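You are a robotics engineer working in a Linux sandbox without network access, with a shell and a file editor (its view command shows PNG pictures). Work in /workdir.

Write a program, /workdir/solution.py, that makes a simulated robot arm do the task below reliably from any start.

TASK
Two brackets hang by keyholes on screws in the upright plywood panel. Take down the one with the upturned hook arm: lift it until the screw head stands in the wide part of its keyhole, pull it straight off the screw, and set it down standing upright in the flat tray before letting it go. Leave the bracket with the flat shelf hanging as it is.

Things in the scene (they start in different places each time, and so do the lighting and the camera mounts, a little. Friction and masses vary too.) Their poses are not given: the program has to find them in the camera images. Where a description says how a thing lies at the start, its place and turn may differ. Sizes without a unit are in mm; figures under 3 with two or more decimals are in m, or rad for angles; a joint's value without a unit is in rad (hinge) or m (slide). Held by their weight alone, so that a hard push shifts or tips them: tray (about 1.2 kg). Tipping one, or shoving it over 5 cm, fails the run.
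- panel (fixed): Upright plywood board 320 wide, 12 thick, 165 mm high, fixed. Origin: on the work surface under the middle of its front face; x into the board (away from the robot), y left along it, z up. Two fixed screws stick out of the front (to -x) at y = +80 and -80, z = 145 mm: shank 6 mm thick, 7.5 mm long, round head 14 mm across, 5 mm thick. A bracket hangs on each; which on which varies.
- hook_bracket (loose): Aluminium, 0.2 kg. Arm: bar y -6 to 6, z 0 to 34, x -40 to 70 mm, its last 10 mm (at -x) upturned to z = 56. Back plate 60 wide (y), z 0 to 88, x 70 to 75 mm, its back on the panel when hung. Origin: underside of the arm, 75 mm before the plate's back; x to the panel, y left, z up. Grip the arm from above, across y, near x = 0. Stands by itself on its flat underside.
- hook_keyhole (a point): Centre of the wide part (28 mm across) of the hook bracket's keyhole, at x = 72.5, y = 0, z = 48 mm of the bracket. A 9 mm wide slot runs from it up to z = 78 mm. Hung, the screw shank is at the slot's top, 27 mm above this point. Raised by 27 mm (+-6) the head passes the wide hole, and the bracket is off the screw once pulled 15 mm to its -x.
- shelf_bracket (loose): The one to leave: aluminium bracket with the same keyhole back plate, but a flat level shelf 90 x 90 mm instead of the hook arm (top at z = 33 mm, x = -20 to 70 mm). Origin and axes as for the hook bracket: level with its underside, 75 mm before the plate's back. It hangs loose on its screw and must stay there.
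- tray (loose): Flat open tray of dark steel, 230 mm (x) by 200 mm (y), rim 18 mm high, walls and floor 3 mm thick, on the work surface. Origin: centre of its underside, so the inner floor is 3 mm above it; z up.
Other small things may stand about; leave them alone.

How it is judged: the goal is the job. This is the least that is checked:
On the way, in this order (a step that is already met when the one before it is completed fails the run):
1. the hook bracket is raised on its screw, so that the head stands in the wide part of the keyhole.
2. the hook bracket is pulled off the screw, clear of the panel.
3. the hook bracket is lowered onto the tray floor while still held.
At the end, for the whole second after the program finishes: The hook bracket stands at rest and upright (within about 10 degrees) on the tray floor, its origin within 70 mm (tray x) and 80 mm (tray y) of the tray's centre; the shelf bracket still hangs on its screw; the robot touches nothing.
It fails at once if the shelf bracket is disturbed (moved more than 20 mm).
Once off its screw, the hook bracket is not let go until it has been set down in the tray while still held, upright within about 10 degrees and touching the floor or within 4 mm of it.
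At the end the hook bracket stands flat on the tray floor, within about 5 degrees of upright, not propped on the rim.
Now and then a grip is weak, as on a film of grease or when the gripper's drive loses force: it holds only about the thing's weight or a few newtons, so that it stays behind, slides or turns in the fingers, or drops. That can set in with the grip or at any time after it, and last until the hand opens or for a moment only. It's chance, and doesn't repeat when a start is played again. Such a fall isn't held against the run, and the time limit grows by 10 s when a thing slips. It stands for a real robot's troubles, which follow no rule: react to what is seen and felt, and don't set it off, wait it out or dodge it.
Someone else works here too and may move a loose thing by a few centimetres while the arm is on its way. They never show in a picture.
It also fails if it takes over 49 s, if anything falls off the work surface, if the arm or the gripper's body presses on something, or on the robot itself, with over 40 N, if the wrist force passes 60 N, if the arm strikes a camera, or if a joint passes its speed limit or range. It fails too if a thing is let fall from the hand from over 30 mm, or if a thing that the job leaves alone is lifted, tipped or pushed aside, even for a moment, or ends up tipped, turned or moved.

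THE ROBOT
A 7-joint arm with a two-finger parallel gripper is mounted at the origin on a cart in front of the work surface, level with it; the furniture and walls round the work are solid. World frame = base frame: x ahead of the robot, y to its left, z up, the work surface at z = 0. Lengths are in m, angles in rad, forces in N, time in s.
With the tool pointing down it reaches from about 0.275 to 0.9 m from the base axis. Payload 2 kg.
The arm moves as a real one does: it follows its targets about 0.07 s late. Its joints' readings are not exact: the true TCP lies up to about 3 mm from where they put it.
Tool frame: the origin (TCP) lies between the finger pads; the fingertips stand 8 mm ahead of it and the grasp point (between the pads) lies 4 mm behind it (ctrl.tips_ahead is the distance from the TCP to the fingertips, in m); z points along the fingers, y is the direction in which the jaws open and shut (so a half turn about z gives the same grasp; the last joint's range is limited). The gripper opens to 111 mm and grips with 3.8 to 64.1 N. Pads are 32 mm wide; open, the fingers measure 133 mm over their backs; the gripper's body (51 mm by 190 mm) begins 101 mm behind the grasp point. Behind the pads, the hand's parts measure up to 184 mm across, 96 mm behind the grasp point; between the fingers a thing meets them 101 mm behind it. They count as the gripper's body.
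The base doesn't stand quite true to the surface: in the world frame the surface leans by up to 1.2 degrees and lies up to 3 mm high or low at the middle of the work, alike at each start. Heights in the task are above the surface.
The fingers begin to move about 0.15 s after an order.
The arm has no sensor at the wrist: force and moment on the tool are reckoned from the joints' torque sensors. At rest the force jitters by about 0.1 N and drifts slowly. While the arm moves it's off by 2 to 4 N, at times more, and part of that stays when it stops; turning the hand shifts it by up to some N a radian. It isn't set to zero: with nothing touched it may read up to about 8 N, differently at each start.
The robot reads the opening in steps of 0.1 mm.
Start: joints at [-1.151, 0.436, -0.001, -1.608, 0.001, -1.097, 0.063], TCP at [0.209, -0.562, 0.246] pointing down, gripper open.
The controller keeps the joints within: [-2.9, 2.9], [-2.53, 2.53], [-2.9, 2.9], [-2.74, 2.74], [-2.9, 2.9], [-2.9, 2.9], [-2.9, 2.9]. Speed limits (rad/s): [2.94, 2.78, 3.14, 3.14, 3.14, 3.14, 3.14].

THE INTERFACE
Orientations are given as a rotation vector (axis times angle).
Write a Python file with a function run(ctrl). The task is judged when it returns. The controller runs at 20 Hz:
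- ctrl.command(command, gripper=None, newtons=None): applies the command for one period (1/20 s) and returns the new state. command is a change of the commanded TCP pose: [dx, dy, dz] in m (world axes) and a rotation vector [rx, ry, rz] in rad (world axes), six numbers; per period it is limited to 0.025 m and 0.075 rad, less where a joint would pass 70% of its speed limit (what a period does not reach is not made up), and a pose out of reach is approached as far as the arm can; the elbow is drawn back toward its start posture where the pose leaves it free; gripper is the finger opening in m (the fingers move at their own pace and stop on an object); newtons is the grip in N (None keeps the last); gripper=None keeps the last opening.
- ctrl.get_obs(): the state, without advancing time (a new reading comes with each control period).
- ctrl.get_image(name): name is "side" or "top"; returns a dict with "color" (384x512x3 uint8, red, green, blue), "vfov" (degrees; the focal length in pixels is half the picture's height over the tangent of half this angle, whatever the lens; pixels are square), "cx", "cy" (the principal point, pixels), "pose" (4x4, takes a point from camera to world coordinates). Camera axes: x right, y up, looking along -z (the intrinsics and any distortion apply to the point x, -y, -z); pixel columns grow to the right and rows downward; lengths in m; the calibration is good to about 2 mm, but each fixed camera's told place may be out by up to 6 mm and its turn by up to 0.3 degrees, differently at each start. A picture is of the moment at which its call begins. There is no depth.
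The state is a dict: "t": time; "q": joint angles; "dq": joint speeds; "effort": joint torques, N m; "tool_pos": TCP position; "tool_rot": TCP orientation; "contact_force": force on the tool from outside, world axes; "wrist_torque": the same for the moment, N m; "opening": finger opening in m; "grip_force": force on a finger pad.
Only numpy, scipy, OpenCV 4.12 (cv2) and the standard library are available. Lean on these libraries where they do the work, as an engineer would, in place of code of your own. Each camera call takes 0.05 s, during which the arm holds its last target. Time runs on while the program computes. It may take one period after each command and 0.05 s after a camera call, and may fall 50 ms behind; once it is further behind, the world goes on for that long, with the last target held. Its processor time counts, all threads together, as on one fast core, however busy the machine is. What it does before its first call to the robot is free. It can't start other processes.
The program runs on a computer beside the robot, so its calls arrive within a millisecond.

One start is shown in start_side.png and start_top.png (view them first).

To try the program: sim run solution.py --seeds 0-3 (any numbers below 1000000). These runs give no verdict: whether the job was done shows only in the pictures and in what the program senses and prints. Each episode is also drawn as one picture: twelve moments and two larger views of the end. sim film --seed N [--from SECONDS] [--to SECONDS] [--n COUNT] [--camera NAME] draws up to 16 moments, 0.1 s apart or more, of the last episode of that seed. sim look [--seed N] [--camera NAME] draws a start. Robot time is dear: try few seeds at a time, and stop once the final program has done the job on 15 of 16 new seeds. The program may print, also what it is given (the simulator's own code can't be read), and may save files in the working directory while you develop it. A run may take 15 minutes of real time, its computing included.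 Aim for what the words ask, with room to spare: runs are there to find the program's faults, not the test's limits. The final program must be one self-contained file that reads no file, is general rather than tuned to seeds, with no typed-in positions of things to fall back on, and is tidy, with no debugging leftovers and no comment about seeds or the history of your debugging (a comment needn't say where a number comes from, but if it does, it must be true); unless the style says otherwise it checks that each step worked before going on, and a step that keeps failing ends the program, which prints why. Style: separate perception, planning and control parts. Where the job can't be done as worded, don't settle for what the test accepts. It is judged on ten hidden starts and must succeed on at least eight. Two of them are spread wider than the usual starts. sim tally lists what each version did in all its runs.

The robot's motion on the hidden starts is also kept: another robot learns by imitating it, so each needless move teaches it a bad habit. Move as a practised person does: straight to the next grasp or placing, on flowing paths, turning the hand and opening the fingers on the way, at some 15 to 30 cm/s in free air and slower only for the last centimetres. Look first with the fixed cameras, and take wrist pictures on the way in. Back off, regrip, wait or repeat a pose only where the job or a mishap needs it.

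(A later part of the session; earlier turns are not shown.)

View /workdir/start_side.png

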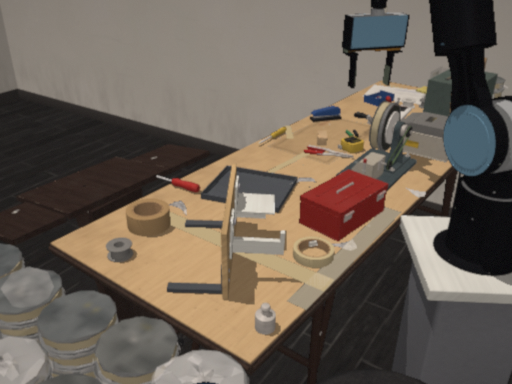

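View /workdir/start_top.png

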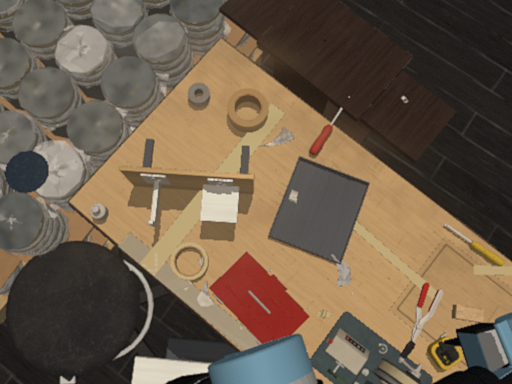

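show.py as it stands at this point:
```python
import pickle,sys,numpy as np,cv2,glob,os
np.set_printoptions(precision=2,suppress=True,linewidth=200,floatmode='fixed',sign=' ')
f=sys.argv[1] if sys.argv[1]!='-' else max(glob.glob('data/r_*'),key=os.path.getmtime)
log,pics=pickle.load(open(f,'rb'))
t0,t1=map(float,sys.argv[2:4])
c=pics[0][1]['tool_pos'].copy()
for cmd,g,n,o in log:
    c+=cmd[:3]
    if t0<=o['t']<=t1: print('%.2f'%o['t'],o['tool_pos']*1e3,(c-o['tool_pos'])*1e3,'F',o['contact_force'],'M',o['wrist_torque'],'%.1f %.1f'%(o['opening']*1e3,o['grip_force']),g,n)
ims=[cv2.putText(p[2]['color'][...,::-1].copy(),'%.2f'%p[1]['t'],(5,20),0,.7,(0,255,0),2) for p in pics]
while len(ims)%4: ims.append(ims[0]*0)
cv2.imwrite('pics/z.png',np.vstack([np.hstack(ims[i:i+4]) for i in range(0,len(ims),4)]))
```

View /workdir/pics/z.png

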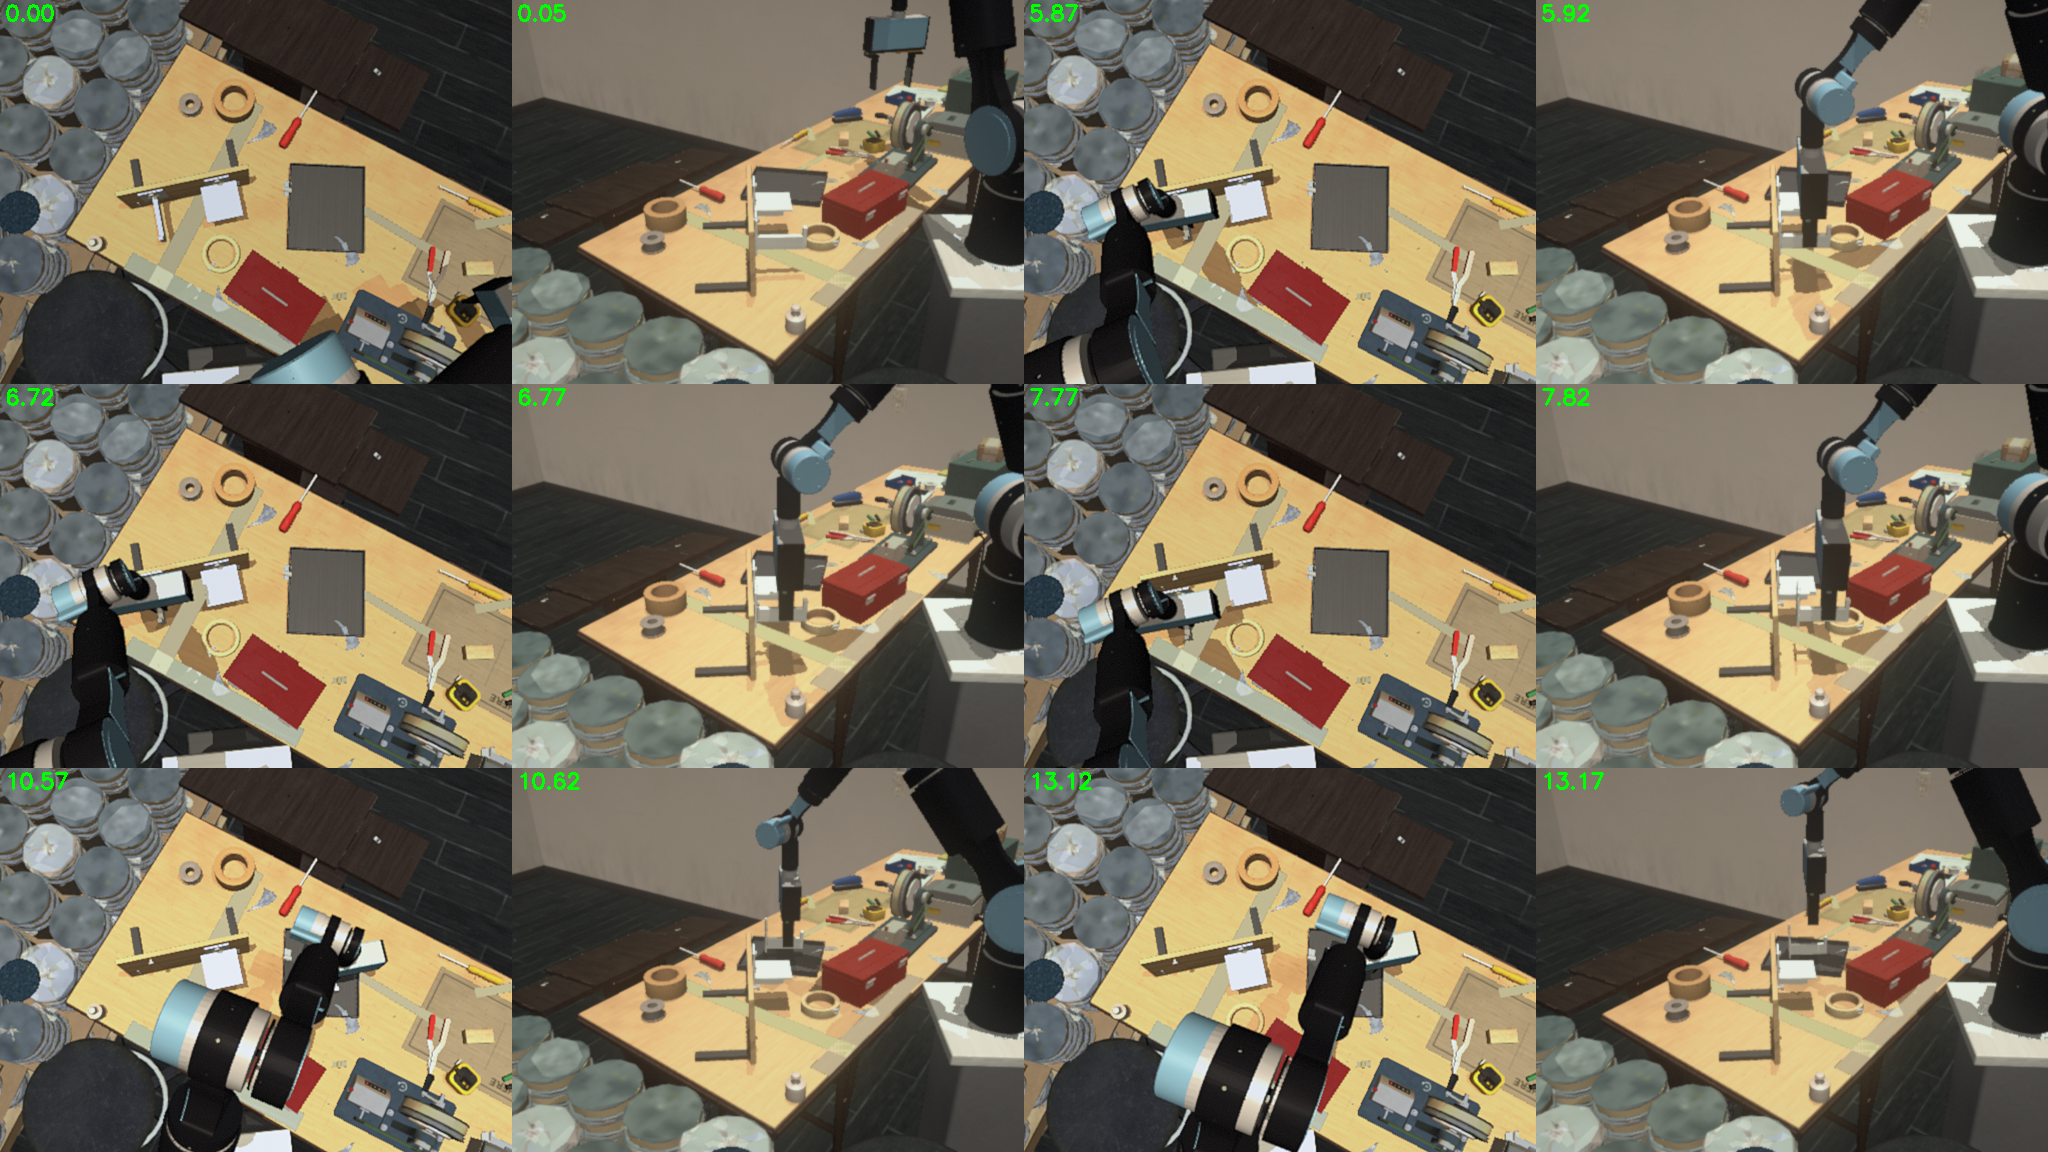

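```bash
cd /workdir; python3 show.py - 5.4 6.5; python3 - <<'E'
import pickle,cv2,numpy as np
log,pics=pickle.load(open('data/r_3065141.pkl','rb'))
c=lambda i,x,y:cv2.resize(pics[i][2]['color'][y:y+130,x:x+130,::-1],None,fx=5,fy=5,interpolation=cv2.INTER_CUBIC)
cv2.imwrite('pics/z.png',np.vstack([np.hstack([c(3,210,150),c(5,210,150),c(7,210,150)]),np.hstack([c(8,265,140),c(9,210,120),c(11,210,120)])]))
for i in (0,100,230): print(log[i][3]['q'])
E
```

View /workdir/pics/z.png

```text
5.42 [ 516.90  122.80   90.69] [-0.08  0.16 -0.05] F [ 8.00  1.92  3.03] M [ 0.34  0.18 -0.31] 13.2 4.2 0.0 45
5.47 [ 516.87  122.90   90.68] [-0.05  0.16 -0.05] F [ 8.18  2.14  3.05] M [ 0.34  0.18 -0.32] 13.2 4.2 0.0 45
5.52 [ 516.84  122.99   90.68] [-0.04  0.18 -0.04] F [ 8.13  2.09  3.18] M [ 0.34  0.18 -0.32] 13.1 4.2 0.0 45
5.57 [ 516.81  123.08   90.67] [-0.02  0.20 -0.04] F [ 8.21  2.35  3.06] M [ 0.34  0.16 -0.33] 13.1 4.2 0.0 45
5.62 [ 516.78  123.18   90.67] [-0.00  0.23 -0.03] F [ 8.06  2.17  3.01] M [ 0.32  0.17 -0.33] 13.1 4.2 0.0 45
5.67 [ 516.75  123.29   90.66] [ 0.02  0.23 -0.03] F [ 8.03  1.98  2.96] M [ 0.32  0.19 -0.32] 13.1 4.2 0.0 45
5.72 [ 516.71  123.41   90.65] [ 0.04  0.21 -0.02] F [ 8.05  2.01  2.94] M [ 0.31  0.18 -0.31] 12.9 4.2 0.0 45
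5.77 [ 516.69  123.53   90.65] [ 0.05  0.20 -0.01] F [ 7.96  1.91  2.84] M [ 0.31  0.18 -0.32] 12.9 4.2 0.0 45
5.82 [ 516.66  123.64   90.64] [ 0.07  0.19 -0.01] F [ 7.96  1.85  2.77] M [ 0.31  0.18 -0.30] 12.9 4.2 0.0 45
5.87 [ 516.64  123.73   90.64] [ 0.08  0.18 -0.00] F [ 7.93  1.83  3.05] M [ 0.31  0.20 -0.31] 12.9 4.2 0.0 45
6.02 [ 516.57  123.92   90.62] [ 0.15 -0.02  0.93] F [ 8.22  1.75  2.91] M [ 0.34  0.17 -0.30] 12.8 4.2 None None
6.07 [ 516.30  124.01   90.80] [ 0.43 -0.11  3.31] F [ 8.06  1.74  2.17] M [ 0.35  0.17 -0.28] 12.8 4.2 None None
6.12 [ 515.61  124.43   91.75] [ 1.11 -0.52  5.23] F [ 7.63  7.41 -2.09] M [ 1.38  0.53  0.11] 12.1 44.5 None None
6.17 [ 515.40  124.99   93.88] [ 1.32 -1.09  5.96] F [ 9.18  5.32 -2.48] M [ 1.00  0.24 -0.02] 12.0 44.3 None None
6.22 [ 515.45  125.06   96.85] [ 1.27 -1.16  5.85] F [ 7.64  4.92 -2.18] M [ 0.95  0.37 -0.01] 12.0 44.3 None None
6.27 [ 515.41  125.07  100.06] [ 1.32 -1.16  5.51] F [ 7.08  5.77 -2.33] M [ 1.07  0.43  0.02] 12.0 44.3 None None
6.32 [ 515.45  125.15  103.24] [ 1.27 -1.24  5.19] F [ 7.15  6.27 -0.12] M [ 1.02  0.28 -0.10] 12.0 44.2 None None
6.37 [ 515.78  124.40  106.48] [ 0.95 -0.49  4.81] F [ 7.71  1.52  0.14] M [ 0.15  0.18 -0.40] 11.8 44.6 None None
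6.42 [ 515.89  123.46  109.66] [ 0.83  0.45  4.50] F [ 7.34  0.44  0.50] M [ 0.09  0.22 -0.37] 11.8 44.6 None None
6.47 [ 516.06  123.00  112.75] [ 0.67  0.91  3.97] F [ 7.86  0.44  0.58] M [ 0.07  0.22 -0.39] 11.8 44.6 None None
[-1.15061203e+00  4.36298115e-01 -1.13779013e-03 -1.60820661e+00
  7.09512361e-04 -1.09713873e+00  6.30014287e-02]
[ 0.2235054   0.50220561  0.1059528  -1.96427297 -0.07853237 -0.67830392
  0.26880252]
[-0.44784421  0.72726054 -0.02589428 -1.76050823  0.03049104 -0.6544933
 -0.60027682]
```

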